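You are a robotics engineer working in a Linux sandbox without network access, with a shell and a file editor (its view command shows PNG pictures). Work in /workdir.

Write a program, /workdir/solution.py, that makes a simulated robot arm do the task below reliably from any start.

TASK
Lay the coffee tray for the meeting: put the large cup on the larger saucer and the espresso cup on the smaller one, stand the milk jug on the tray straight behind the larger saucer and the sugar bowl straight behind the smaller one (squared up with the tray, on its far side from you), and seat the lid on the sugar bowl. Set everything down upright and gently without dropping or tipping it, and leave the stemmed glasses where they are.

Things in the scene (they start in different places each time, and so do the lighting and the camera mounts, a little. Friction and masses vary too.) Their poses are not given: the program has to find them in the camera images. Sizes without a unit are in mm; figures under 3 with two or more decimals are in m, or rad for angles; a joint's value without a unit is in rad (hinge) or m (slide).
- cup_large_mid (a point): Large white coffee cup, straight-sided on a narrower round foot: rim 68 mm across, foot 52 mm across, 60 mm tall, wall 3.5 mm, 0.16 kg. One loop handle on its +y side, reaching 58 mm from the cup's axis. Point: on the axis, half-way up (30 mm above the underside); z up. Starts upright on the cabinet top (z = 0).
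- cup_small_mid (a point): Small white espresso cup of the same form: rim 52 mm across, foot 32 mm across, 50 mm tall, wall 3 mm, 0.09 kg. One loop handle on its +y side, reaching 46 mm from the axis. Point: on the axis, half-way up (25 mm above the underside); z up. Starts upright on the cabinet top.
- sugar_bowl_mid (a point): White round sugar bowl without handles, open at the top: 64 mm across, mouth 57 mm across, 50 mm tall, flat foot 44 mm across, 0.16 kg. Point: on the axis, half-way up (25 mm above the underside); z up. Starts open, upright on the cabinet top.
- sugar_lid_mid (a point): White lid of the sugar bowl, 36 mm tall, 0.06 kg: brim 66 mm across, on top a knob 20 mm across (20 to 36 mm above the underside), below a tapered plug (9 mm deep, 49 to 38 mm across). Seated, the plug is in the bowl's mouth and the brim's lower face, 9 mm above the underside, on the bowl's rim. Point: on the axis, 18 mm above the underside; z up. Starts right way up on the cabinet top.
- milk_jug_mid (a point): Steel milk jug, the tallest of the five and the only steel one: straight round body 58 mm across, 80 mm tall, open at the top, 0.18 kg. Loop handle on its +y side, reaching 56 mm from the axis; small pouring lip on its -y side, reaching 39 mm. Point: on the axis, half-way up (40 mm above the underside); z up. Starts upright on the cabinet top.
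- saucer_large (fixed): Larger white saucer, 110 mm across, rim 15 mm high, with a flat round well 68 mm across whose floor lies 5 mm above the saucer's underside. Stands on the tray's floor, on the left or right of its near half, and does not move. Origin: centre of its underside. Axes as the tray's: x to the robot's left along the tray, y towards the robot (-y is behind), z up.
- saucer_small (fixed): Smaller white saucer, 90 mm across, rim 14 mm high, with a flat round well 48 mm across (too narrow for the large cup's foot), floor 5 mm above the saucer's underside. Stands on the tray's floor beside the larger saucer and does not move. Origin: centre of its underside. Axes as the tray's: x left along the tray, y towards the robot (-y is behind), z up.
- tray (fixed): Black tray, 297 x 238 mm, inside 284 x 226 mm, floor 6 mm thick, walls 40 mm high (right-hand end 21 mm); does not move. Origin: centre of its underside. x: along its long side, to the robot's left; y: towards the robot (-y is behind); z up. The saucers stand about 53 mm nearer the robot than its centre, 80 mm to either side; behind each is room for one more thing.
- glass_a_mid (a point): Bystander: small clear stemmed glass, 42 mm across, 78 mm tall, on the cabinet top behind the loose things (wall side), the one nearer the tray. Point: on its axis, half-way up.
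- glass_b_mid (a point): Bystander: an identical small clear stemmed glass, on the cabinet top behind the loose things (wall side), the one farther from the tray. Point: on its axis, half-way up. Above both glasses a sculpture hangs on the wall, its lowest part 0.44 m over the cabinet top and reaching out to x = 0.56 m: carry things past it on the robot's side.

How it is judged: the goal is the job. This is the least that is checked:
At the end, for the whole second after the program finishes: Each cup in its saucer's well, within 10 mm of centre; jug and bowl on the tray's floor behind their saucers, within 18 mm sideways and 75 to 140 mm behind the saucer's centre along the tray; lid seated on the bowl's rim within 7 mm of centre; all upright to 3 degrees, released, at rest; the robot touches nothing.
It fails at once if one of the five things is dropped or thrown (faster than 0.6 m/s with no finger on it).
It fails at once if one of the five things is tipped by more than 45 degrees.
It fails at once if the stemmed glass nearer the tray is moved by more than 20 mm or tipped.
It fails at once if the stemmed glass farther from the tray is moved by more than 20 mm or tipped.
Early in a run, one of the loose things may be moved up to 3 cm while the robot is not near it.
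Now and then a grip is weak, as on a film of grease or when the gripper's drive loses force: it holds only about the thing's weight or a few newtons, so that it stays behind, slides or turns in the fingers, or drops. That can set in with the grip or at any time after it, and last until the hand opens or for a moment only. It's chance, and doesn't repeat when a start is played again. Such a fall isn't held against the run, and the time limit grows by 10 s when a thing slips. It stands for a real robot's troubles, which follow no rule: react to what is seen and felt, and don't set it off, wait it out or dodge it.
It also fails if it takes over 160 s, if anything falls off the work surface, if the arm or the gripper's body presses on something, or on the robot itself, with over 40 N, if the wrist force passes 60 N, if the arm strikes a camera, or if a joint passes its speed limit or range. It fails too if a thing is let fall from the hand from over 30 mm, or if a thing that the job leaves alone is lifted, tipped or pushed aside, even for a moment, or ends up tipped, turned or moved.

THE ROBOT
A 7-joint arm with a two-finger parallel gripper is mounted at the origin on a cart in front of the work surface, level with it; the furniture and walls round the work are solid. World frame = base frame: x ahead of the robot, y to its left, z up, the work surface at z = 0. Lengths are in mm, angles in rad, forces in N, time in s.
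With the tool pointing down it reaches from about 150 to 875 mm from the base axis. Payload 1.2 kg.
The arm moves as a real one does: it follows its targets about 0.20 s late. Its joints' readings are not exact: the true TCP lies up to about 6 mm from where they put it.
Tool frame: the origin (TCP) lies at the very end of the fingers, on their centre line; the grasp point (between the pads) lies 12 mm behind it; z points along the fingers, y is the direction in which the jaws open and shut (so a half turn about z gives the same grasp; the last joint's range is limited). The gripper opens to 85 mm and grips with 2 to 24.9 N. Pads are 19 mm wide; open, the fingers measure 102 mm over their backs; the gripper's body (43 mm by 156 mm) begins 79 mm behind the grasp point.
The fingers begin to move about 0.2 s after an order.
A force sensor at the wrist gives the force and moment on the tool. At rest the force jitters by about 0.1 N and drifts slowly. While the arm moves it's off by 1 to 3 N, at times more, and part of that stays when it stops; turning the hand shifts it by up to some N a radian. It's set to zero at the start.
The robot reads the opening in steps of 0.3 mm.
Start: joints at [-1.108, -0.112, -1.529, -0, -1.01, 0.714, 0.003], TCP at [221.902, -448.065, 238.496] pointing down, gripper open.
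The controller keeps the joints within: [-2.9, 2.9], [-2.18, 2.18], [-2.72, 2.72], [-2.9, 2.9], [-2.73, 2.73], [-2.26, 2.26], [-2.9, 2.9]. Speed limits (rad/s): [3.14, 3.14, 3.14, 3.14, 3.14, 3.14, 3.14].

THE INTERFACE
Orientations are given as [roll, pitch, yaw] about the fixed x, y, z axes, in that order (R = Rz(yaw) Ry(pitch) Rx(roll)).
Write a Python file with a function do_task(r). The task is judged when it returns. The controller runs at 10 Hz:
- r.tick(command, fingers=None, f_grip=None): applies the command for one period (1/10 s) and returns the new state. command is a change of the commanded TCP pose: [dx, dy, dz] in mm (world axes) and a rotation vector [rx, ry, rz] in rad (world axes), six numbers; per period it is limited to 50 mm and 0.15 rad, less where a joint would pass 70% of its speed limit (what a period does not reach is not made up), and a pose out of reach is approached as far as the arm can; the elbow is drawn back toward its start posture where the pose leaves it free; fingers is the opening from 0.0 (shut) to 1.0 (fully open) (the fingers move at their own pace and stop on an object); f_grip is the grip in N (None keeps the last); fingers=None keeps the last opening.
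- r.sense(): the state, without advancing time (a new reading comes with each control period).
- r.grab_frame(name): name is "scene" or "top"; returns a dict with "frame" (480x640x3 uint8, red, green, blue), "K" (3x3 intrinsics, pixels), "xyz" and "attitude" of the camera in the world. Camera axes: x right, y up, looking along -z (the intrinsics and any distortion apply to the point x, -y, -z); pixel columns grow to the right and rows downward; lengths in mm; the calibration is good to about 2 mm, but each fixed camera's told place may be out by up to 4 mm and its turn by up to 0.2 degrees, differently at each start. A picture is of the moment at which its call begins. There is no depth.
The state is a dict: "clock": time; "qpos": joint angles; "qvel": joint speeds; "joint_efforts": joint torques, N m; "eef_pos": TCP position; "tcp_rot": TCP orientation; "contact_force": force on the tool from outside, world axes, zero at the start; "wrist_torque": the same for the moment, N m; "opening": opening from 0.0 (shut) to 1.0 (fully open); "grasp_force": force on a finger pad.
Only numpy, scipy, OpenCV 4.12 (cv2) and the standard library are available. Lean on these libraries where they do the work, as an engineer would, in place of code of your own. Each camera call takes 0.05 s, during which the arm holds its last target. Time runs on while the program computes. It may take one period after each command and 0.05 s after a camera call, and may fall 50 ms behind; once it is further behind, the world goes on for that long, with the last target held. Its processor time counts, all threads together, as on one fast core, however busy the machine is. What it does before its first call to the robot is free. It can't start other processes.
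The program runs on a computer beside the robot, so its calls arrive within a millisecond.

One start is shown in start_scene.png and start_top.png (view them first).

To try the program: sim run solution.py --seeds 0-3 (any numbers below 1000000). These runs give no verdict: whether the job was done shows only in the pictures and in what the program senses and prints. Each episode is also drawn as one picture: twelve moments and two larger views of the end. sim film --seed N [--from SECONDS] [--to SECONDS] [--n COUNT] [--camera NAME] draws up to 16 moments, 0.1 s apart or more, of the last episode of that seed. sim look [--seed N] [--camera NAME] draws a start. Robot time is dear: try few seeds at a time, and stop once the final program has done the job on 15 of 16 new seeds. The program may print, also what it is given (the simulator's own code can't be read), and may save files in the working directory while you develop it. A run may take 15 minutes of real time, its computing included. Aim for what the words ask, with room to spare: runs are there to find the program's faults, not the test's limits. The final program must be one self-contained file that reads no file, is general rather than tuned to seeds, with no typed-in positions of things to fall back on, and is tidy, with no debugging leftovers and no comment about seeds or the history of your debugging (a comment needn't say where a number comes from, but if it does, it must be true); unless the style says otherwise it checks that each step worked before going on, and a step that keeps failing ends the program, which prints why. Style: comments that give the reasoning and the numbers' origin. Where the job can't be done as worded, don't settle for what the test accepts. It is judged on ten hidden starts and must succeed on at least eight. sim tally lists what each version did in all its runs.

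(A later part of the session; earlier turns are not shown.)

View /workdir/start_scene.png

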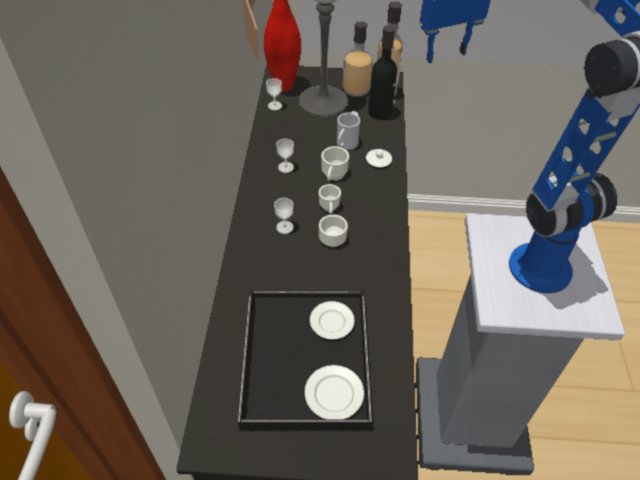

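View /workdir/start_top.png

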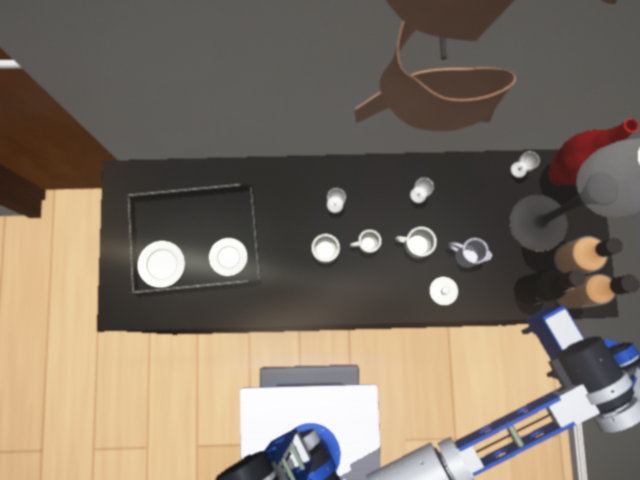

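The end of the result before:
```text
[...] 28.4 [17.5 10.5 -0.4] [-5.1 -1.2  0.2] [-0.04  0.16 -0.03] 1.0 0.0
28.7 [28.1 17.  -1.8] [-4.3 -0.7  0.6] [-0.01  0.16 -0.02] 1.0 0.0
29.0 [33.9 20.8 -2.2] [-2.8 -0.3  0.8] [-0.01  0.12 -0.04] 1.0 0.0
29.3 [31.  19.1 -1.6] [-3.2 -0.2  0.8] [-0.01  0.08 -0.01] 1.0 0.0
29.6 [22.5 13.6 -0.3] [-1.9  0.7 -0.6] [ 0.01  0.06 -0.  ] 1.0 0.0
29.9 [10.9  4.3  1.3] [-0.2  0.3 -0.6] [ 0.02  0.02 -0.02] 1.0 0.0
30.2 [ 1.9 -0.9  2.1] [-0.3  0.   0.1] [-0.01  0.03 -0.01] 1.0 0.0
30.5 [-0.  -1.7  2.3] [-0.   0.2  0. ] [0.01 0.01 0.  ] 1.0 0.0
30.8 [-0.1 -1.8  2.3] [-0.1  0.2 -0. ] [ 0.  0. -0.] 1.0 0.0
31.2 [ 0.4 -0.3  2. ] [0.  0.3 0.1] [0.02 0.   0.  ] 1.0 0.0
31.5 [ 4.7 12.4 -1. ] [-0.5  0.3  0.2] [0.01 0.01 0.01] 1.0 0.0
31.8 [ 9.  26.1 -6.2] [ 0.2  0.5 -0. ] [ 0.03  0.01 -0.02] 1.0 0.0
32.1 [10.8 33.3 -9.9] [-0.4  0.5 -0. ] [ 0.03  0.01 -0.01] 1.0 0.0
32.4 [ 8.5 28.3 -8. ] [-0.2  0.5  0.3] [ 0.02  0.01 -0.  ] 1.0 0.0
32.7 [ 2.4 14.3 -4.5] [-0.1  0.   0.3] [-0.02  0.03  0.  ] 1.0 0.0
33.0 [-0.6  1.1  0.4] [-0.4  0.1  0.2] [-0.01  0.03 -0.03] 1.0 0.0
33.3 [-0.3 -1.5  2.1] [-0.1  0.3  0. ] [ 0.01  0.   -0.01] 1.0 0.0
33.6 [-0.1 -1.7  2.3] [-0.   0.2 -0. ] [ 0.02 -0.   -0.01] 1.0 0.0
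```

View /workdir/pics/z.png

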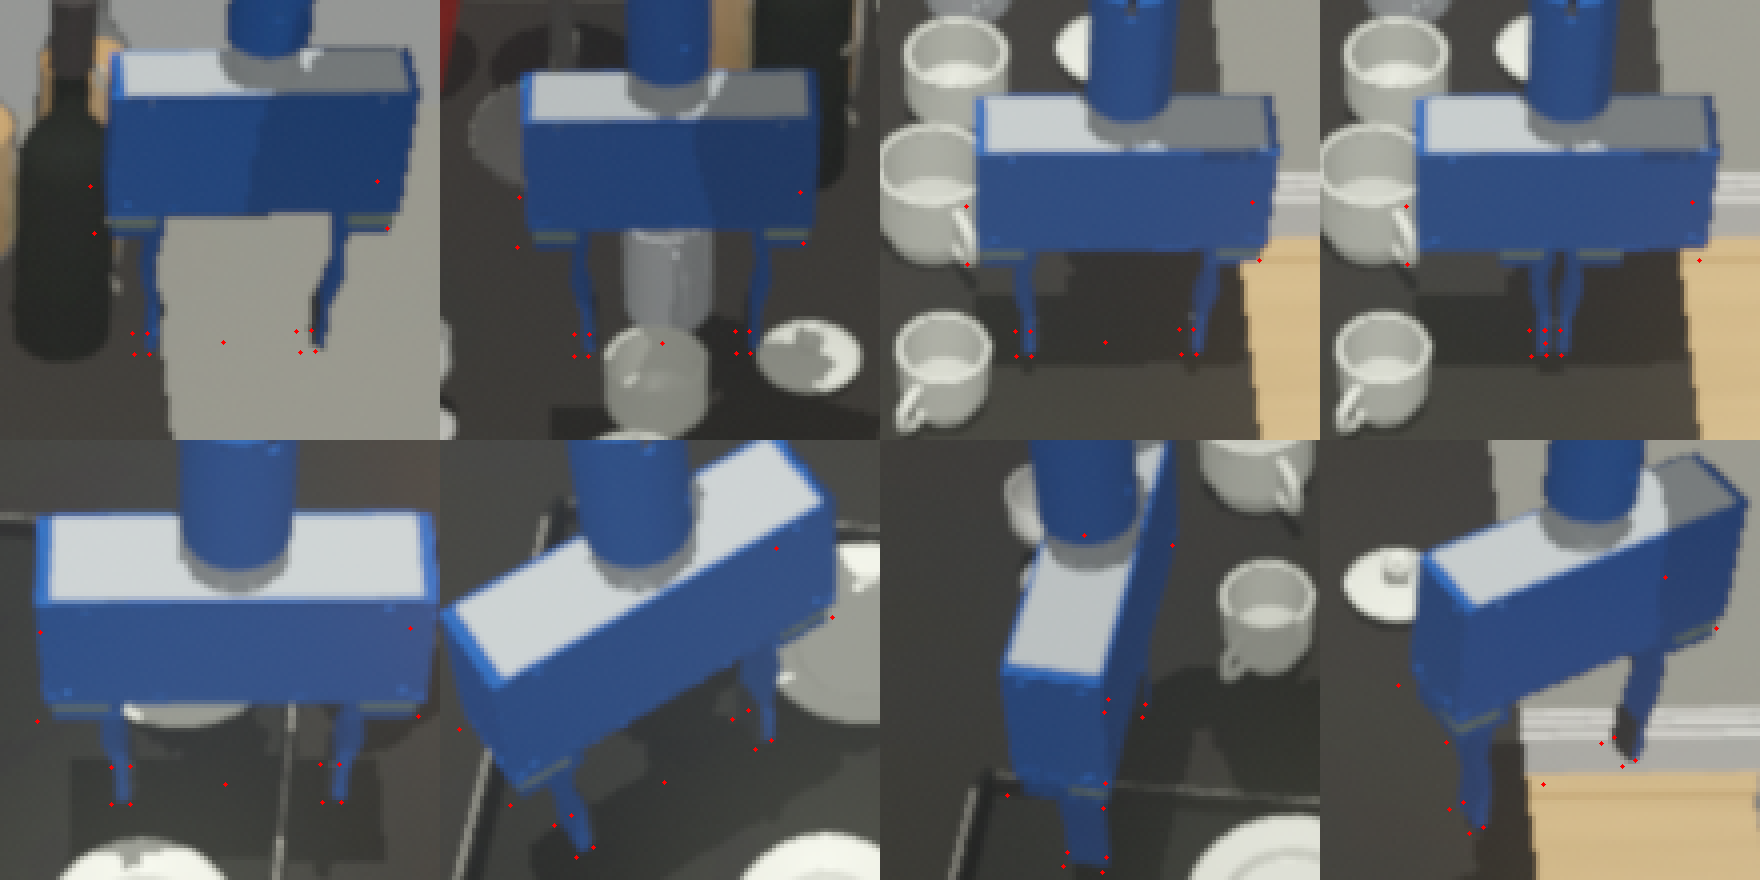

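```bash
cd /workdir; cat > per.py <<'E'
from dataclasses import dataclass
import cv2
import numpy as np
from scipy.optimize import least_squares, linear_sum_assignment
from scipy.spatial.transform import Rotation
cv2.setNumThreads(1)

def unit(a):
    return np.stack([np.cos(a), np.sin(a)], -1)

def at(xy, z):
    xy = np.asarray(xy, float)
    return np.concatenate([xy, np.broadcast_to(z, xy.shape[:-1])[..., None]], -1)

@dataclass(frozen=True)
class Shape:
    name: str
    profile: tuple
    handle: float = 0.0
    @property
    def radius(self): return max(r for r, _ in self.profile)
    @property
    def height(self): return max(z for _, z in self.profile)

CUP = Shape("large cup", ((26, 0), (34, 14), (34, 60)), 58)
ESP = Shape("espresso cup", ((16, 0), (26, 14), (26, 50)), 46)
BOWL = Shape("sugar bowl", ((22, 0), (32, 12), (32, 50)))
JUG = Shape("milk jug", ((29, 0), (29, 80)), 56)
LID = Shape("lid", ((19, 0), (33, 9), (33, 12), (10, 36)))
SL = Shape("large saucer", ((34, 0), (55, 15)))
SS = Shape("small saucer", ((24, 0), (45, 14)))
GLASS = Shape("glass", ((20, 0), (21, 78)))

class View:
    def __init__(self, shot, fix=np.zeros(6)):
        self.rgb = shot["frame"].astype(np.float32)
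        self.grey = self.rgb.mean(2)
        self.K = shot["K"]
        self.eye = shot["xyz"] + fix[:3]
        self.R = (Rotation.from_rotvec(fix[3:]) * Rotation.from_euler("xyz", shot["attitude"])).as_matrix() * [1, -1, -1]
    def project(self, p):
        q = (np.asarray(p) - self.eye) @ self.R @ self.K.T
        return q[..., :2] / q[..., 2:]
    def on_plane(self, uv, z):
        ray = at(uv, 1.0) @ np.linalg.inv(self.K).T @ self.R.T
        return (self.eye + ray * (z - self.eye[2]) / ray[..., 2:])[..., :2]

def sample(img, uv):
    m = uv.reshape(-1, uv.shape[-2], 2).astype(np.float32)
    return cv2.remap(img, m, None, cv2.INTER_LINEAR, borderMode=cv2.BORDER_REPLICATE).reshape(uv.shape[:-1])

def outline(view, shape, p, n=64):
    ring = unit(np.linspace(0, 2 * np.pi, 48, endpoint=False))
    uv = view.project(np.vstack([p + at(r * ring, z) for r, z in shape.profile]))
    hull = cv2.convexHull(uv.astype(np.float32))[:, 0].astype(float)
    hull = np.vstack([hull, hull[:1]])
    s = np.r_[0, np.cumsum(np.linalg.norm(np.diff(hull, axis=0), axis=1))]
    t = np.linspace(0, s[-1], n, endpoint=False)
    uv = np.column_stack([np.interp(t, s, c) for c in hull.T])
    d = np.roll(uv, -1, 0) - np.roll(uv, 1, 0)
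    return uv, d[:, ::-1] * [1, -1] / np.linalg.norm(d, axis=1)[:, None]

def match(img, uv, normal, reach):
    k = np.arange(-reach, reach + 1)
    shifts = np.stack(np.meshgrid(k, k), -1).reshape(-1, 2)
    pts = uv + shifts[:, None]
    step = sample(img, pts - normal) - sample(img, pts + normal)
    shift = shifts[np.sqrt(step.clip(0)).mean(1).argmax()]
    t = np.arange(-3, 3.01, 0.2)
    pts = (uv + shift)[:, None] + t[:, None] * normal[:, None]
    step = sample(img, pts - 0.7*normal[:, None]) - sample(img, pts + 0.7*normal[:, None])
    peak = step.max(1)
    w = (step - 0.7 * peak[:, None]).clip(0) + 1e-9
    off = w @ t / w.sum(1)
    seen = peak > 6
    if seen.sum() < 8:
        return shift, 0.0,0
    fine = least_squares(lambda d: normal[seen] @ d - off[seen], np.zeros(2), lambda d: normal[seen], loss="cauchy", f_scale=0.5).x
    res=normal @ fine - off
    return shift + fine, np.mean(seen * np.exp(-res ** 2 / 0.8**2/2)), -res

def locate(view, shape, p, reach):
    p = np.array(p, float)
    mid = np.array([0, 0, shape.height / 2])
    for rr in (reach, 1):
        shift, q, res = match(view.grey, *outline(view, shape, p), rr)
        p[:2] = view.on_plane(view.project(p + mid) + shift, p[2] + mid[2])
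    return p, q, res

def handle(view, shape, p):
    a = np.radians(np.arange(0, 360, 2))
    r = np.linspace(shape.radius + 6, shape.radius + 17, 6)
    def along(side):
        xy = p[:2] + r[:, None] * unit(a)[:, None] + side * unit(a + np.pi / 2)[:, None]
        return sample(view.grey, view.project(at(xy, p[2] + shape.height - 12)))
    ridge = (along(0) - np.maximum(along(-8), along(8))).mean(1)
    return a[ridge.argmax()], ridge.max()

def blobs(top):
    g=cv2.GaussianBlur(top.rgb.max(2),(0,0),1)
    level=np.median(top.grey[200:300,120:500])
    dark=(top.rgb.max(2)<level*1.5+10).astype(np.uint8)
    return dark,level
E
cat > t1.py <<'E'
from per import *
import pickle
ims=[]
for i in range(12):
    d=pickle.load(open(f'data/g{i}.pkl','rb')); top=View(d['top'][0])
    dark,level=blobs(top); print(level,top.rgb[130,250], top.rgb[370,150])
    ims.append(dark[120:360,80:640]*255)
cv2.imwrite('pics/z.png',np.vstack([np.hstack(ims[k*3:k*3+3]) for k in range(4)]))
E
python3 t1.py
```

View /workdir/pics/z.png

```text
48.0 [132. 128. 121.] [233. 199. 149.]
44.333332 [115. 110. 102.] [242. 213. 158.]
49.666668 [99. 95. 90.] [243. 217. 165.]
47.0 [121. 117. 113.] [238. 208. 162.]
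44.333332 [92. 89. 84.] [220. 186. 143.]
55.0 [101.  96.  89.] [234. 202. 157.]
47.666668 [88. 86. 83.] [212. 175. 134.]
52.333332 [103. 100.  95.] [244. 221. 173.]
44.0 [95. 89. 80.] [220. 189. 150.]
60.333332 [145. 140. 132.] [243. 216. 167.]
38.666668 [85. 82. 77.] [219. 183. 138.]
43.0 [110. 106. 101.] [242. 216. 168.]
```

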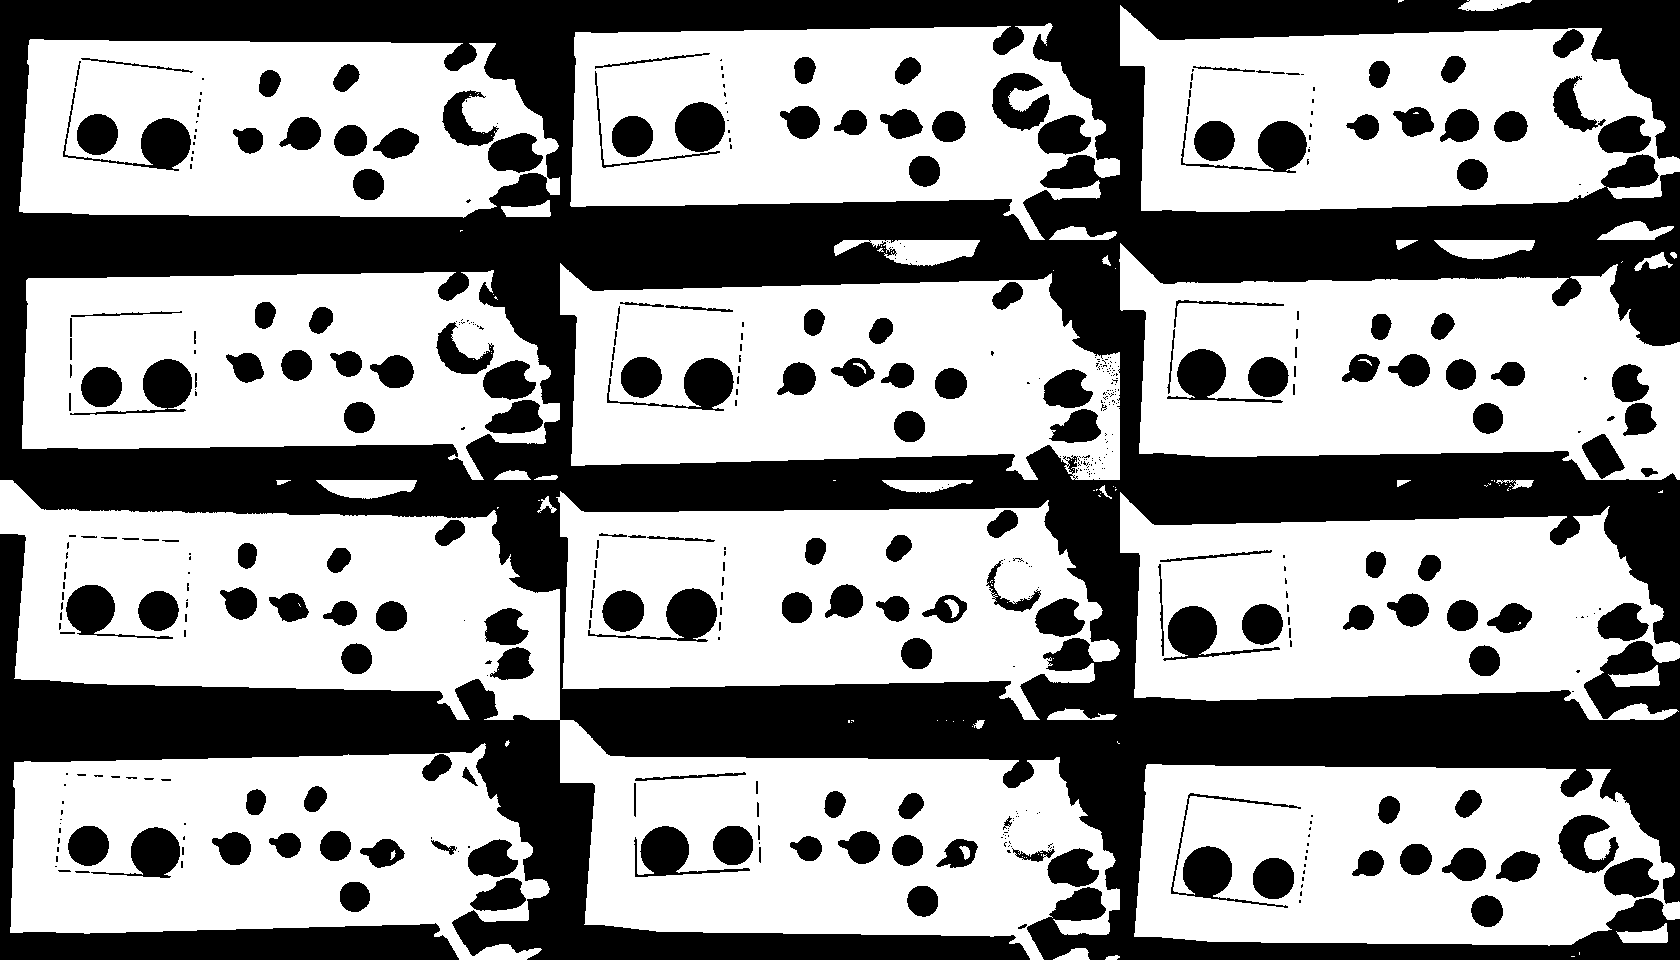

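```bash
cd /workdir; python3 - <<'E'
s=open('per.py').read()
s=s[:s.index('def blobs')]+'''
from scipy import ndimage
def blobs(top):
    dark = top.grey < 1.5 * np.percentile(top.grey, 15) + 10
    bright = cv2.morphologyEx((~dark).astype(np.uint8), cv2.MORPH_CLOSE, np.ones((3, 3)))
    holes, _ = ndimage.label(bright == 0)
    bright[np.bincount(holes.ravel())[holes] < 500] = 1
    depth = cv2.distanceTransform(bright, cv2.DIST_L2, 5)
    peaks = (depth == cv2.dilate(depth, np.ones((15, 15)))) & (depth > 6) & (depth < 28)
    out = []
    for v, u in np.argwhere(peaks):
        uv=np.array([u,v],float)
        ring = sample(dark.astype(np.float32), uv + (depth[v, u] + 5) * unit(np.linspace(0, 2 * np.pi, 32)))
        if ring.mean() > 0.5 and all(np.linalg.norm(uv - o) > 12 for o in out):
            out.append(uv)
    return out
'''
open('per.py','w').write(s)
E
cat > t1.py <<'E'
from per import *
import pickle,time,sys
np.set_printoptions(precision=2,suppress=True,linewidth=200)
S=[CUP,ESP,BOWL,JUG,LID,SL,SS,GLASS]
ims=[]
for i in range(12):
    d=pickle.load(open(f'data/g{i}.pkl','rb')); top=View(d['top'][0]); sc=View(d['scene'][0])
    t=time.time()
    B=blobs(top); print('seed',i,len(B))
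    for uv in B:
        row=[];hs=[]
        for sh in S:
            z=6 if sh in (SL,SS) else 0
            p,q,_=locate(top,sh,at(top.on_plane(uv,z+sh.height*.7),z),4)
            p2,q2,_=locate(sc,sh,p,5)
            row.append((q,q2,p,p2))
        k=np.argmax([a[0]+a[1] for a in row]); p=row[k][2]
        if i<5 or i==11: print(S[k].name.ljust(13),p[:2].round(),(row[k][3]-p)[:2],' '.join('%.2f/%.2f'%a[:2] for a in row),np.array(handle(top,S[k],p)), np.median(sample(top.grey,uv+9*unit(np.arange(20)))).round())
    print(time.time()-t)
E
python3 t1.py
```

```text
seed 0 16
glass         [ 663. -537.] [-10.58   5.14] 0.29/0.29 0.37/0.41 0.33/0.24 0.27/0.25 0.33/0.30 0.16/0.24 0.26/0.16 0.87/0.71 [ 2.48 25.95] 157.0
glass         [ 660. -534.] [-8.47  2.1 ] 0.31/0.32 0.40/0.41 0.26/0.24 0.21/0.26 0.36/0.20 0.12/0.26 0.26/0.15 0.65/0.71 [ 5.27 12.  ] 94.0
glass         [ 611. -265.] [-10.49   2.75] 0.29/0.32 0.50/0.35 0.35/0.23 0.29/0.23 0.48/0.21 0.12/0.15 0.11/0.27 0.91/0.72 [ 2.44 12.91] 155.0
glass         [597. -85.] [-10.21   1.17] 0.28/0.28 0.59/0.30 0.34/0.26 0.29/0.23 0.38/0.25 0.07/0.12 0.25/0.22 0.92/0.75 [ 2.83 23.49] 165.0
large cup     [ 512. -530.] [-17.61   9.75] 0.18/0.33 0.19/0.20 0.20/0.30 0.00/0.23 0.22/0.28 0.19/0.29 0.21/0.25 0.16/0.19 [2.09 8.48] 93.0
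large cup     [ 480. -164.] [-11.46   2.98] 0.81/0.88 0.58/0.39 0.54/0.48 0.60/0.33 0.46/0.64 0.19/0.18 0.40/0.24 0.51/0.36 [  2.02 159.36] 239.0
small saucer  [480. 318.] [-10.56   0.05] 0.49/0.48 0.31/0.51 0.39/0.49 0.40/0.25 0.42/0.33 0.45/0.38 0.64/0.98 0.27/0.32 [3.11 9.43] 254.0
espresso cup  [463. -42.] [-10.63   1.5 ] 0.29/0.30 0.85/0.81 0.36/0.35 0.48/0.32 0.36/0.35 0.00/0.23 0.19/0.33 0.64/0.32 [  1.08 151.7 ] 220.0
sugar bowl    [ 465. -274.] [-11.03   4.08] 0.59/0.50 0.51/0.45 0.88/0.90 0.47/0.38 0.60/0.50 0.14/0.34 0.28/0.35 0.45/0.37 [2.06 8.74] 243.0
large saucer  [460. 156.] [-10.5    2.15] 0.23/0.43 0.36/0.25 0.47/0.41 0.40/0.27 0.49/0.80 0.65/0.98 0.43/0.39 0.34/0.28 [ 3.53 11.39] 255.0
milk jug      [ 456. -379.] [-10.03   1.79] 0.50/0.43 0.55/0.42 0.51/0.52 0.76/0.85 0.71/0.34 0.12/0.27 0.31/0.27 0.46/0.50 [ 1.82 97.59] 134.0
espresso cup  [ 454. -667.] [-16.67  46.8 ] 0.29/0.42 0.46/0.38 0.27/0.38 0.38/0.34 0.38/0.13 0.30/0.31 0.38/0.17 0.34/0.41 [ 5.2  34.37] 184.0
lid           [ 417. -769.] [8.92 1.  ] 0.38/0.32 0.28/0.34 0.43/0.42 0.42/0.23 0.34/0.61 0.21/0.38 0.28/0.54 0.31/0.41 [ 2.27 27.65] 143.0
lid           [ 365. -316.] [-10.24   2.75] 0.54/0.36 0.45/0.29 0.70/0.43 0.45/0.28 0.71/0.95 0.15/0.19 0.21/0.24 0.43/0.23 [1.64 7.78] 253.0
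milk jug      [ 344. -665.] [-12.07  42.5 ] 0.44/0.00 0.38/0.00 0.34/0.00 0.38/0.26 0.57/0.00 0.23/0.09 0.29/0.15 0.29/0.00 [ 4.47 36.11] 181.0
sugar bowl    [-15.  29.] [13.59 12.81] 0.30/0.18 0.35/0.16 0.35/0.19 0.27/0.17 0.25/0.26 0.18/0.05 0.13/0.24 0.31/0.12 [ 0.   13.96] 127.0
0.9422116279602051
seed 1 25
large cup     [ 928. -276.] [-16.86  18.21] 0.35/0.00 0.26/0.00 0.30/0.00 0.31/0.00 0.14/0.00 0.33/0.00 0.31/0.00 0.20/0.00 [5.31 0.19] 106.0
espresso cup  [ 933. -394.] [-7.09 20.59] 0.20/0.00 0.27/0.00 0.24/0.00 0.17/0.00 0.24/0.00 0.24/0.00 0.26/0.00 0.23/0.00 [0.7  8.83] 106.0
espresso cup  [ 728. -299.] [  2.57 -15.16] 0.12/0.12 0.16/0.14 0.13/0.11 0.11/0.09 0.16/0.13 0.13/0.10 0.13/0.10 0.14/0.12 [2.09 0.36] 107.0
espresso cup  [ 726. -352.] [ 3.62 19.13] 0.15/0.12 0.18/0.13 0.16/0.11 0.13/0.09 0.18/0.12 0.13/0.10 0.13/0.10 0.14/0.12 [3.28 2.63] 107.0
glass         [ 657. -531.] [5.06 2.98] 0.29/0.36 0.38/0.41 0.33/0.32 0.27/0.25 0.34/0.22 0.10/0.24 0.25/0.24 0.84/0.71 [ 2.51 32.33] 131.0
glass         [595. -50.] [ 4.26 -0.84] 0.26/0.28 0.61/0.28 0.32/0.28 0.28/0.24 0.37/0.26 0.06/0.20 0.26/0.23 0.89/0.75 [ 3.04 25.53] 148.0
glass         [ 589. -290.] [4.6  1.33] 0.28/0.33 0.51/0.38 0.34/0.24 0.27/0.24 0.49/0.21 0.07/0.18 0.26/0.28 0.89/0.73 [ 2.41 14.09] 142.0
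sugar bowl    [ 570. -574.] [-15.47  49.67] 0.26/0.19 0.28/0.38 0.27/0.45 0.26/0.24 0.29/0.32 0.23/0.26 0.22/0.23 0.29/0.27 [5.76 1.55] 73.0
espresso cup  [ 554. -536.] [ 9.3  11.77] 0.33/0.26 0.33/0.39 0.31/0.40 0.35/0.24 0.22/0.32 0.14/0.27 0.21/0.26 0.33/0.27 [2.09 0.48] 76.0
espresso cup  [ 506. -515.] [-19.83 -11.72] 0.22/0.26 0.22/0.39 0.13/0.23 0.19/0.20 0.23/0.29 0.09/0.33 0.25/0.33 0.13/0.18 [1.61 5.03] 75.0
espresso cup  [ 502. -515.] [-15.77 -12.55] 0.12/0.34 0.21/0.39 0.20/0.36 0.12/0.26 0.27/0.29 0.07/0.33 0.10/0.33 0.15/0.25 [1.99 3.77] 79.0
espresso cup  [ 486. -582.] [ 0.3 53.7] 0.27/0.14 0.24/0.43 0.26/0.17 0.32/0.24 0.20/0.30 0.17/0.17 0.18/0.20 0.26/0.20 [2.27 0.75] 78.0
espresso cup  [ 479. -536.] [7.35 8.53] 0.09/0.24 0.28/0.39 0.21/0.36 0.12/0.24 0.27/0.30 0.32/0.24 0.23/0.33 0.23/0.15 [1.26 0.58] 78.0
espresso cup  [ 474. -563.] [12.27 35.76] 0.31/0.34 0.30/0.39 0.31/0.36 0.32/0.24 0.21/0.28 0.10/0.15 0.24/0.28 0.33/0.32 [4.96 0.96] 78.0
large cup     [473. -44.] [3.66 0.08] 0.85/0.88 0.52/0.34 0.53/0.46 0.58/0.41 0.38/0.60 0.19/0.22 0.37/0.32 0.58/0.34 [  1.19 129.52] 237.0
espresso cup  [ 471. -162.] [3.89 1.42] 0.31/0.36 0.87/0.84 0.39/0.39 0.45/0.27 0.34/0.31 0.08/0.22 0.19/0.31 0.57/0.40 [  1.92 170.41] 194.0
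milk jug      [ 462. -271.] [ 4.77 -2.24] 0.57/0.45 0.57/0.57 0.50/0.46 0.69/0.81 0.69/0.47 0.27/0.29 0.29/0.26 0.52/0.36 [ 4.33 22.99] 93.0
sugar bowl    [ 458. -381.] [5.34 2.67] 0.55/0.55 0.58/0.45 0.63/0.72 0.42/0.54 0.74/0.32 0.19/0.21 0.28/0.40 0.46/0.42 [2.13 7.1 ] 172.0
large saucer  [469. 196.] [5.6  0.13] 0.27/0.39 0.42/0.24 0.43/0.35 0.24/0.38 0.53/0.79 0.71/0.95 0.44/0.39 0.39/0.25 [0.59 7.89] 254.0
large cup     [ 437. -664.] [ -4.22 -32.23] 0.47/0.40 0.39/0.36 0.27/0.39 0.35/0.36 0.33/0.16 0.32/0.30 0.42/0.18 0.32/0.40 [2.27 7.66] 171.0
small saucer  [451. 354.] [ 4.23 -1.52] 0.50/0.42 0.29/0.50 0.43/0.48 0.41/0.34 0.41/0.42 0.35/0.35 0.71/0.95 0.36/0.25 [1.47 6.78] 253.0
lid           [ 358. -324.] [6.19 1.62] 0.53/0.35 0.45/0.29 0.71/0.43 0.47/0.29 0.81/0.94 0.21/0.21 0.27/0.23 0.42/0.20 [1.68 5.5 ] 253.0
lid           [ 352. -695.] [-9.33 30.48] 0.45/0.21 0.36/0.25 0.36/0.23 0.35/0.26 0.58/0.22 0.18/0.13 0.25/0.16 0.31/0.26 [ 5.45 21.87] 162.0
espresso cup  [-11.  38.] [4.91 2.97] 0.31/0.10 0.46/0.00 0.36/0.00 0.31/0.09 0.38/0.00 0.22/0.09 0.26/0.00 0.38/0.00 [ 6.25 47.85] 171.0
glass         [-50.  70.] [-8.63 -3.27] 0.20/0.11 0.42/0.13 0.27/0.10 0.27/0.20 0.28/0.12 0.14/0.07 0.31/0.11 0.38/0.24 [ 3.6  44.04] 122.0
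1.3997037410736084
seed 2 21
large saucer  [ 961. -289.] [  6.27 -15.04] 0.36/0.00 0.23/0.00 0.21/0.00 0.29/0.00 0.23/0.00 0.37/0.00 0.27/0.00 0.11/0.00 [ 4.15 23.19] 93.0
small saucer  [ 949. -407.] [ -3.44 -21.29] 0.20/0.00 0.21/0.00 0.24/0.00 0.20/0.00 0.25/0.00 0.23/0.00 0.31/0.00 0.26/0.00 [ 1.99 37.46] 93.0
lid           [ 742. -326.] [-4.11  0.72] 0.13/0.11 0.16/0.12 0.15/0.11 0.13/0.08 0.17/0.13 0.00/0.10 0.13/0.11 0.14/0.11 [2.2  0.56] 94.0
espresso cup  [ 732. -362.] [-4.07  4.87] 0.16/0.11 0.25/0.13 0.16/0.11 0.14/0.09 0.20/0.13 0.14/0.10 0.15/0.11 0.25/0.11 [3.35 2.16] 94.0
glass         [ 664. -536.] [-5.27 14.66] 0.29/0.31 0.37/0.43 0.34/0.31 0.26/0.25 0.32/0.46 0.08/0.21 0.21/0.24 0.86/0.70 [ 1.92 19.59] 156.0
glass         [ 610. -256.] [-5.2  10.91] 0.28/0.32 0.56/0.33 0.35/0.28 0.28/0.23 0.39/0.20 0.10/0.15 0.23/0.22 0.90/0.72 [ 2.51 13.61] 167.0
glass         [603. -79.] [-5.52  8.69] 0.27/0.25 0.61/0.42 0.34/0.26 0.28/0.24 0.39/0.25 0.11/0.20 0.27/0.17 0.90/0.75 [ 2.93 22.48] 160.0
small saucer  [ 516. -538.] [-6.2  31.33] 0.18/0.33 0.26/0.21 0.19/0.34 0.13/0.19 0.30/0.23 0.10/0.28 0.23/0.33 0.16/0.30 [3.6  0.63] 91.0
milk jug      [ 483. -161.] [-5.22  5.84] 0.54/0.46 0.44/0.51 0.56/0.46 0.66/0.68 0.69/0.47 0.28/0.16 0.28/0.29 0.37/0.43 [ 1.15 61.24] 142.0
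large cup     [ 473. -270.] [-5.28 12.7 ] 0.79/0.66 0.47/0.56 0.53/0.59 0.55/0.42 0.49/0.44 0.20/0.27 0.37/0.35 0.50/0.36 [  2.13 162.86] 216.0
sugar bowl    [ 468. -386.] [-4.35 12.92] 0.50/0.46 0.58/0.51 0.81/0.88 0.46/0.32 0.59/0.78 0.23/0.29 0.34/0.40 0.45/0.31 [ 2.09 10.45] 211.0
espresso cup  [477. -45.] [-5.89  7.83] 0.28/0.27 0.85/0.80 0.44/0.30 0.45/0.26 0.39/0.40 0.00/0.29 0.20/0.26 0.57/0.34 [  1.47 164.28] 229.0
large cup     [ 437. -631.] [-11.23  18.16] 0.43/0.42 0.45/0.38 0.30/0.33 0.39/0.30 0.38/0.18 0.29/0.20 0.45/0.22 0.24/0.37 [5.52 4.39] 192.0
small saucer  [456. 317.] [-2.96  7.16] 0.47/0.41 0.26/0.49 0.40/0.54 0.43/0.28 0.39/0.33 0.43/0.42 0.59/0.97 0.25/0.32 [ 1.19 10.34] 255.0
large saucer  [441. 158.] [-3.7   5.63] 0.24/0.24 0.34/0.23 0.42/0.45 0.37/0.37 0.43/0.75 0.61/0.97 0.45/0.40 0.28/0.28 [5.97 5.47] 255.0
large cup     [ 354. -672.] [-12.17  19.29] 0.47/0.21 0.48/0.15 0.41/0.13 0.40/0.22 0.61/0.00 0.23/0.17 0.24/0.18 0.31/0.27 [ 4.33 33.47] 182.0
lid           [ 361. -292.] [-3.62 10.57] 0.61/0.37 0.43/0.28 0.79/0.44 0.49/0.28 0.66/0.95 0.24/0.17 0.22/0.24 0.42/0.20 [2.97 5.46] 254.0
lid           [ 273. -597.] [-9.12 -8.42] 0.26/0.19 0.27/0.23 0.28/0.20 0.28/0.16 0.36/0.15 0.24/0.14 0.29/0.12 0.24/0.17 [ 1.26 46.87] 241.0
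large cup     [ 181. -744.] [-13.57 -67.25] 0.29/0.25 0.27/0.15 0.28/0.16 0.15/0.23 0.27/0.11 0.18/0.00 0.15/0.07 0.26/0.23 [ 4.96 72.38] 99.0
lid           [17. 21.] [ 7.16 18.03] 0.31/0.18 0.36/0.18 0.32/0.22 0.33/0.18 0.34/0.28 0.26/0.09 0.22/0.14 0.32/0.13 [ 1.95 73.71] 73.0
glass         [-2. 34.] [  6.04 -16.7 ] 0.31/0.19 0.46/0.00 0.31/0.21 0.38/0.18 0.33/0.22 0.28/0.00 0.37/0.26 0.52/0.17 [ 2.16 61.71] 159.0
1.1687674522399902
seed 3 22
large cup     [ 927. -274.] [6.72 4.2 ] 0.35/0.00 0.13/0.00 0.27/0.00 0.35/0.00 0.13/0.00 0.29/0.00 0.28/0.00 0.21/0.00 [6.21 0.69] 115.0
lid           [ 943. -402.] [-9.92  7.79] 0.22/0.00 0.34/0.00 0.17/0.00 0.19/0.00 0.37/0.00 0.20/0.00 0.25/0.00 0.27/0.00 [ 0.91 12.63] 114.0
espresso cup  [ 732. -433.] [  0.41 -13.31] 0.16/0.12 0.31/0.14 0.17/0.11 0.16/0.10 0.27/0.12 0.12/0.09 0.15/0.10 0.23/0.11 [5.38 0.57] 116.0
espresso cup  [ 733. -356.] [  0.78 -18.88] 0.14/0.11 0.16/0.14 0.14/0.11 0.11/0.09 0.16/0.12 0.11/0.10 0.13/0.10 0.14/0.11 [1.92 0.19] 116.0
glass         [ 662. -540.] [ 2.24 -1.35] 0.28/0.27 0.39/0.41 0.32/0.29 0.27/0.25 0.41/0.26 0.21/0.23 0.21/0.25 0.83/0.70 [ 1.88 22.93] 139.0
glass         [ 662. -540.] [ 2.22 -1.32] 0.23/0.28 0.41/0.41 0.30/0.24 0.25/0.28 0.35/0.26 0.20/0.27 0.28/0.22 0.83/0.70 [ 1.88 23.48] 104.0
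glass         [599. -89.] [ 1.62 -0.3 ] 0.27/0.29 0.60/0.32 0.33/0.31 0.29/0.23 0.37/0.25 0.10/0.18 0.25/0.22 0.89/0.75 [ 2.93 27.62] 150.0
glass         [ 584. -221.] [ 1.68 -0.43] 0.28/0.32 0.59/0.35 0.33/0.25 0.28/0.29 0.38/0.24 0.10/0.18 0.24/0.25 0.88/0.74 [ 2.55 25.51] 150.0
espresso cup  [ 505. -528.] [-17.96 -13.81] 0.09/0.27 0.19/0.40 0.19/0.37 0.11/0.24 0.18/0.36 0.08/0.33 0.20/0.31 0.14/0.20 [2.23 3.15] 90.0
espresso cup  [ 496. -531.] [ -8.7  -10.35] 0.17/0.27 0.16/0.40 0.18/0.37 0.10/0.25 0.19/0.36 0.07/0.16 0.23/0.31 0.16/0.23 [2.41 2.98] 94.0
espresso cup  [ 480. -285.] [0.82 3.14] 0.28/0.32 0.74/0.82 0.31/0.42 0.41/0.33 0.37/0.40 0.08/0.24 0.19/0.33 0.52/0.38 [  1.12 125.23] 206.0
sugar bowl    [ 479. -162.] [0.77 0.67] 0.63/0.49 0.55/0.41 0.89/0.85 0.60/0.47 0.61/0.48 0.17/0.24 0.22/0.32 0.45/0.31 [2.62 6.04] 241.0
lid           [480. -46.] [-5.58  2.16] 0.44/0.36 0.47/0.49 0.52/0.50 0.52/0.72 0.70/0.58 0.23/0.15 0.28/0.28 0.51/0.39 [ 1.12 96.35] 218.0
large cup     [ 459. -391.] [1.23 0.35] 0.61/0.91 0.50/0.40 0.64/0.49 0.41/0.44 0.42/0.62 0.16/0.25 0.33/0.37 0.44/0.44 [  1.36 117.16] 208.0
glass         [ 416. -664.] [-2.63 24.91] 0.31/0.38 0.40/0.21 0.36/0.28 0.37/0.36 0.32/0.12 0.29/0.29 0.31/0.18 0.36/0.39 [ 4.89 60.02] 181.0
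large saucer  [442. 145.] [1.25 0.57] 0.45/0.37 0.38/0.23 0.62/0.37 0.46/0.30 0.72/0.77 0.64/0.87 0.38/0.39 0.34/0.24 [ 4.68 10.53] 255.0
small saucer  [437. 301.] [1.4 1. ] 0.45/0.43 0.28/0.51 0.35/0.47 0.39/0.35 0.40/0.33 0.32/0.38 0.67/0.91 0.25/0.24 [1.19 3.73] 254.0
lid           [ 355. -308.] [3.57 0.67] 0.56/0.36 0.44/0.28 0.75/0.44 0.48/0.30 0.75/0.94 0.13/0.17 0.21/0.25 0.43/0.22 [1.68 6.1 ] 252.0
lid           [ 356. -704.] [-13.95  25.56] 0.45/0.29 0.35/0.00 0.33/0.27 0.35/0.30 0.55/0.21 0.18/0.16 0.25/0.16 0.30/0.31 [ 5.41 26.66] 173.0
espresso cup  [ 269. -592.] [4.86 2.13] 0.29/0.20 0.35/0.22 0.30/0.19 0.35/0.17 0.40/0.15 0.23/0.13 0.22/0.11 0.33/0.22 [ 1.33 43.82] 247.0
large cup     [ 173. -746.] [ -6.44 -72.94] 0.39/0.20 0.31/0.21 0.26/0.20 0.19/0.24 0.23/0.09 0.09/0.00 0.18/0.15 0.23/0.22 [ 4.75 78.64] 92.0
espresso cup  [-5. 32.] [-2.86 10.62] 0.35/0.10 0.44/0.21 0.27/0.00 0.37/0.10 0.32/0.00 0.15/0.05 0.23/0.00 0.42/0.18 [ 6.18 75.73] 127.0
1.252443790435791
seed 4 23
large saucer  [ 940. -298.] [-17.33  18.52] 0.29/0.00 0.15/0.00 0.22/0.00 0.27/0.00 0.14/0.00 0.32/0.00 0.21/0.00 0.11/0.00 [ 4.22 19.66] 85.0
espresso cup  [ 928. -398.] [ -9.18 -21.84] 0.22/0.00 0.31/0.00 0.20/0.00 0.18/0.00 0.25/0.00 0.22/0.00 0.25/0.00 0.21/0.00 [0.7  7.16] 86.0
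large cup     [ 750. -198.] [-12.46  -7.53] 0.22/0.11 0.14/0.13 0.13/0.12 0.22/0.08 0.15/0.13 0.22/0.10 0.23/0.10 0.13/0.11 [6.   5.91] 87.0
espresso cup  [ 724. -327.] [5.39 3.71] 0.12/0.12 0.17/0.14 0.13/0.13 0.12/0.12 0.17/0.12 0.00/0.00 0.15/0.11 0.15/0.12 [3.18 1.01] 86.0
espresso cup  [ 725. -370.] [  6.32 -12.16] 0.06/0.12 0.16/0.14 0.13/0.00 0.13/0.00 0.18/0.09 0.00/0.00 0.15/0.10 0.16/0.12 [4.89 0.24] 86.0
glass         [ 654. -535.] [ 8.2 -5.6] 0.27/0.29 0.35/0.41 0.39/0.29 0.27/0.31 0.34/0.24 0.12/0.23 0.28/0.18 0.85/0.70 [ 2.51 35.02] 116.0
glass         [ 654. -534.] [ 8.16 -5.62] 0.26/0.30 0.40/0.41 0.26/0.21 0.25/0.30 0.33/0.32 0.17/0.23 0.18/0.24 0.85/0.70 [ 2.51 35.42] 84.0
glass         [604. -75.] [ 4.53 -4.02] 0.26/0.21 0.57/0.38 0.32/0.27 0.27/0.26 0.36/0.25 0.11/0.19 0.25/0.24 0.94/0.74 [ 2.97 22.4 ] 126.0
glass         [ 578. -231.] [ 5.4  -4.65] 0.27/0.33 0.56/0.35 0.32/0.27 0.27/0.23 0.35/0.22 0.08/0.19 0.23/0.24 0.95/0.72 [ 2.51 18.  ] 123.0
milk jug      [ 479. -165.] [ 3.65 -7.79] 0.47/0.37 0.54/0.51 0.53/0.45 0.45/0.84 0.70/0.47 0.32/0.21 0.26/0.33 0.45/0.52 [ 1.5  72.61] 104.0
espresso cup  [ 473. -273.] [ 4.51 -5.9 ] 0.29/0.28 0.71/0.68 0.39/0.38 0.44/0.49 0.45/0.37 0.00/0.22 0.22/0.33 0.51/0.42 [  1.85 170.37] 171.0
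small saucer  [490. 331.] [ 2.34 -1.28] 0.49/0.45 0.28/0.41 0.39/0.48 0.39/0.29 0.46/0.42 0.38/0.34 0.87/0.94 0.44/0.25 [0.77 5.39] 249.0
large cup     [471. -37.] [ 2.02 -4.28] 0.84/0.80 0.67/0.38 0.56/0.48 0.64/0.42 0.49/0.64 0.19/0.17 0.36/0.34 0.40/0.47 [  2.2  153.95] 235.0
large saucer  [472. 174.] [ 2.96 -2.3 ] 0.38/0.37 0.48/0.24 0.63/0.37 0.51/0.32 0.95/0.84 0.87/0.93 0.43/0.41 0.43/0.25 [0.14 3.48] 250.0
sugar bowl    [ 450. -385.] [ 5.7  -5.76] 0.54/0.48 0.61/0.42 0.61/0.94 0.43/0.48 0.82/0.59 0.18/0.29 0.31/0.31 0.45/0.41 [2.37 6.19] 226.0
espresso cup  [ 444. -667.] [ 2.68 38.78] 0.36/0.35 0.38/0.38 0.38/0.36 0.32/0.38 0.33/0.12 0.37/0.31 0.40/0.19 0.28/0.28 [ 5.27 22.28] 182.0
lid           [ 356. -289.] [ 5.61 -6.02] 0.55/0.35 0.45/0.32 0.73/0.43 0.49/0.28 0.85/0.95 0.13/0.18 0.22/0.26 0.44/0.21 [1.64 4.34] 250.0
lid           [ 347. -698.] [-9.8  -7.25] 0.43/0.20 0.36/0.24 0.47/0.22 0.33/0.25 0.63/0.10 0.19/0.07 0.30/0.11 0.35/0.27 [ 5.48 11.84] 171.0
espresso cup  [ 264. -585.] [ 7.01 17.63] 0.32/0.18 0.47/0.22 0.36/0.19 0.33/0.14 0.43/0.13 0.21/0.13 0.33/0.12 0.36/0.19 [ 1.36 39.03] 246.0
glass         [ 175. -753.] [  1.39 -64.28] 0.27/0.19 0.37/0.21 0.22/0.20 0.21/0.24 0.22/0.00 0.14/0.00 0.10/0.17 0.47/0.29 [ 4.26 99.37] 112.0
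sugar bowl    [  54. -601.] [ -7.09 -10.03] 0.23/0.00 0.26/0.00 0.37/0.00 0.22/0.00 0.22/0.00 0.24/0.00 0.32/0.00 0.21/0.00 [ 0.84 27.24] 248.0
espresso cup  [32. 13.] [-6.07 21.04] 0.28/0.14 0.40/0.15 0.25/0.19 0.26/0.15 0.25/0.25 0.15/0.25 0.28/0.25 0.35/0.13 [ 3.  45.2] 76.0
espresso cup  [-16.  37.] [22.82  4.67] 0.27/0.15 0.51/0.15 0.27/0.15 0.41/0.14 0.39/0.17 0.26/0.00 0.23/0.24 0.47/0.14 [ 3.67 42.09] 163.0
1.2728660106658936
seed 5 23
1.1829333305358887
seed 6 24
1.2804756164550781
seed 7 22
1.170860767364502
seed 8 19
1.0388977527618408
seed 9 18
1.0377740859985352
seed 10 23
1.2352268695831299
seed 11 17
large saucer  [ 753. -205.] [1.42 8.39] 0.12/0.10 0.13/0.00 0.12/0.10 0.20/0.08 0.14/0.12 0.28/0.08 0.24/0.10 0.13/0.10 [6.04 8.3 ] 106.0
glass         [ 655. -536.] [ 2.85 -1.66] 0.29/0.31 0.38/0.43 0.35/0.27 0.26/0.28 0.44/0.21 0.07/0.27 0.28/0.14 0.87/0.75 [ 1.92 31.66] 155.0
glass         [ 602. -280.] [ 2.04 -1.28] 0.29/0.32 0.50/0.37 0.35/0.25 0.28/0.28 0.46/0.20 0.10/0.15 0.12/0.24 0.91/0.77 [2.48 6.43] 162.0
glass         [586. -94.] [ 1.71 -1.39] 0.28/0.26 0.58/0.40 0.34/0.26 0.28/0.26 0.39/0.23 0.10/0.17 0.13/0.17 0.91/0.78 [ 2.86 20.75] 151.0
large cup     [ 539. -537.] [7.33 8.32] 0.32/0.39 0.27/0.24 0.24/0.32 0.27/0.28 0.29/0.30 0.25/0.30 0.21/0.34 0.21/0.37 [5.31 0.33] 87.0
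sugar bowl    [ 471. -157.] [ 0.59 -1.15] 0.62/0.54 0.61/0.46 0.86/0.97 0.55/0.39 0.60/0.61 0.22/0.32 0.31/0.37 0.51/0.33 [2.06 4.23] 202.0
espresso cup  [460. -52.] [ 0.19 -1.63] 0.37/0.32 0.87/0.84 0.45/0.35 0.46/0.30 0.43/0.34 0.00/0.29 0.20/0.41 0.62/0.30 [  2.2  166.63] 204.0
large cup     [ 458. -276.] [ 0.8  -0.76] 0.68/0.91 0.48/0.31 0.57/0.48 0.44/0.38 0.38/0.50 0.18/0.26 0.34/0.25 0.45/0.42 [  1.82 137.13] 209.0
milk jug      [ 452. -391.] [ 2.15 -3.9 ] 0.50/0.41 0.48/0.47 0.51/0.42 0.78/0.75 0.70/0.35 0.09/0.28 0.30/0.28 0.44/0.49 [ 1.99 95.78] 140.0
large saucer  [439. 326.] [2.7  0.86] 0.29/0.61 0.29/0.22 0.42/0.28 0.23/0.27 0.48/0.70 0.70/0.91 0.40/0.44 0.23/0.31 [0.91 8.47] 254.0
milk jug      [ 436. -636.] [0.59 1.05] 0.33/0.45 0.41/0.45 0.29/0.49 0.42/0.55 0.39/0.22 0.29/0.27 0.35/0.17 0.44/0.33 [ 5.27 17.45] 179.0
small saucer  [423. 172.] [3.21 0.87] 0.39/0.44 0.29/0.47 0.37/0.45 0.40/0.32 0.42/0.40 0.40/0.30 0.66/0.89 0.38/0.23 [0.59 7.27] 254.0
lid           [ 412. -769.] [11.15 -6.38] 0.28/0.28 0.27/0.43 0.30/0.30 0.27/0.34 0.30/0.63 0.28/0.30 0.20/0.51 0.30/0.32 [ 2.27 27.17] 142.0
lid           [ 355. -322.] [ 1.26 -2.04] 0.58/0.45 0.45/0.25 0.71/0.43 0.45/0.31 0.69/0.93 0.25/0.23 0.26/0.33 0.40/0.21 [2.3  6.04] 254.0
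large cup     [ 348. -676.] [-6.52 43.36] 0.44/0.23 0.43/0.00 0.37/0.22 0.37/0.27 0.47/0.18 0.20/0.14 0.25/0.16 0.40/0.00 [ 4.29 32.37] 171.0
espresso cup  [ 245. -599.] [22.48 -9.82] 0.25/0.18 0.28/0.20 0.26/0.18 0.29/0.18 0.30/0.11 0.19/0.11 0.25/0.11 0.21/0.00 [ 2.9  65.21] 234.0
glass         [ 186. -750.] [ -5.9  -67.32] 0.27/0.24 0.28/0.17 0.28/0.11 0.18/0.19 0.26/0.11 0.07/0.00 0.22/0.00 0.47/0.29 [ 1.95 68.8 ] 106.0
0.9661262035369873
```

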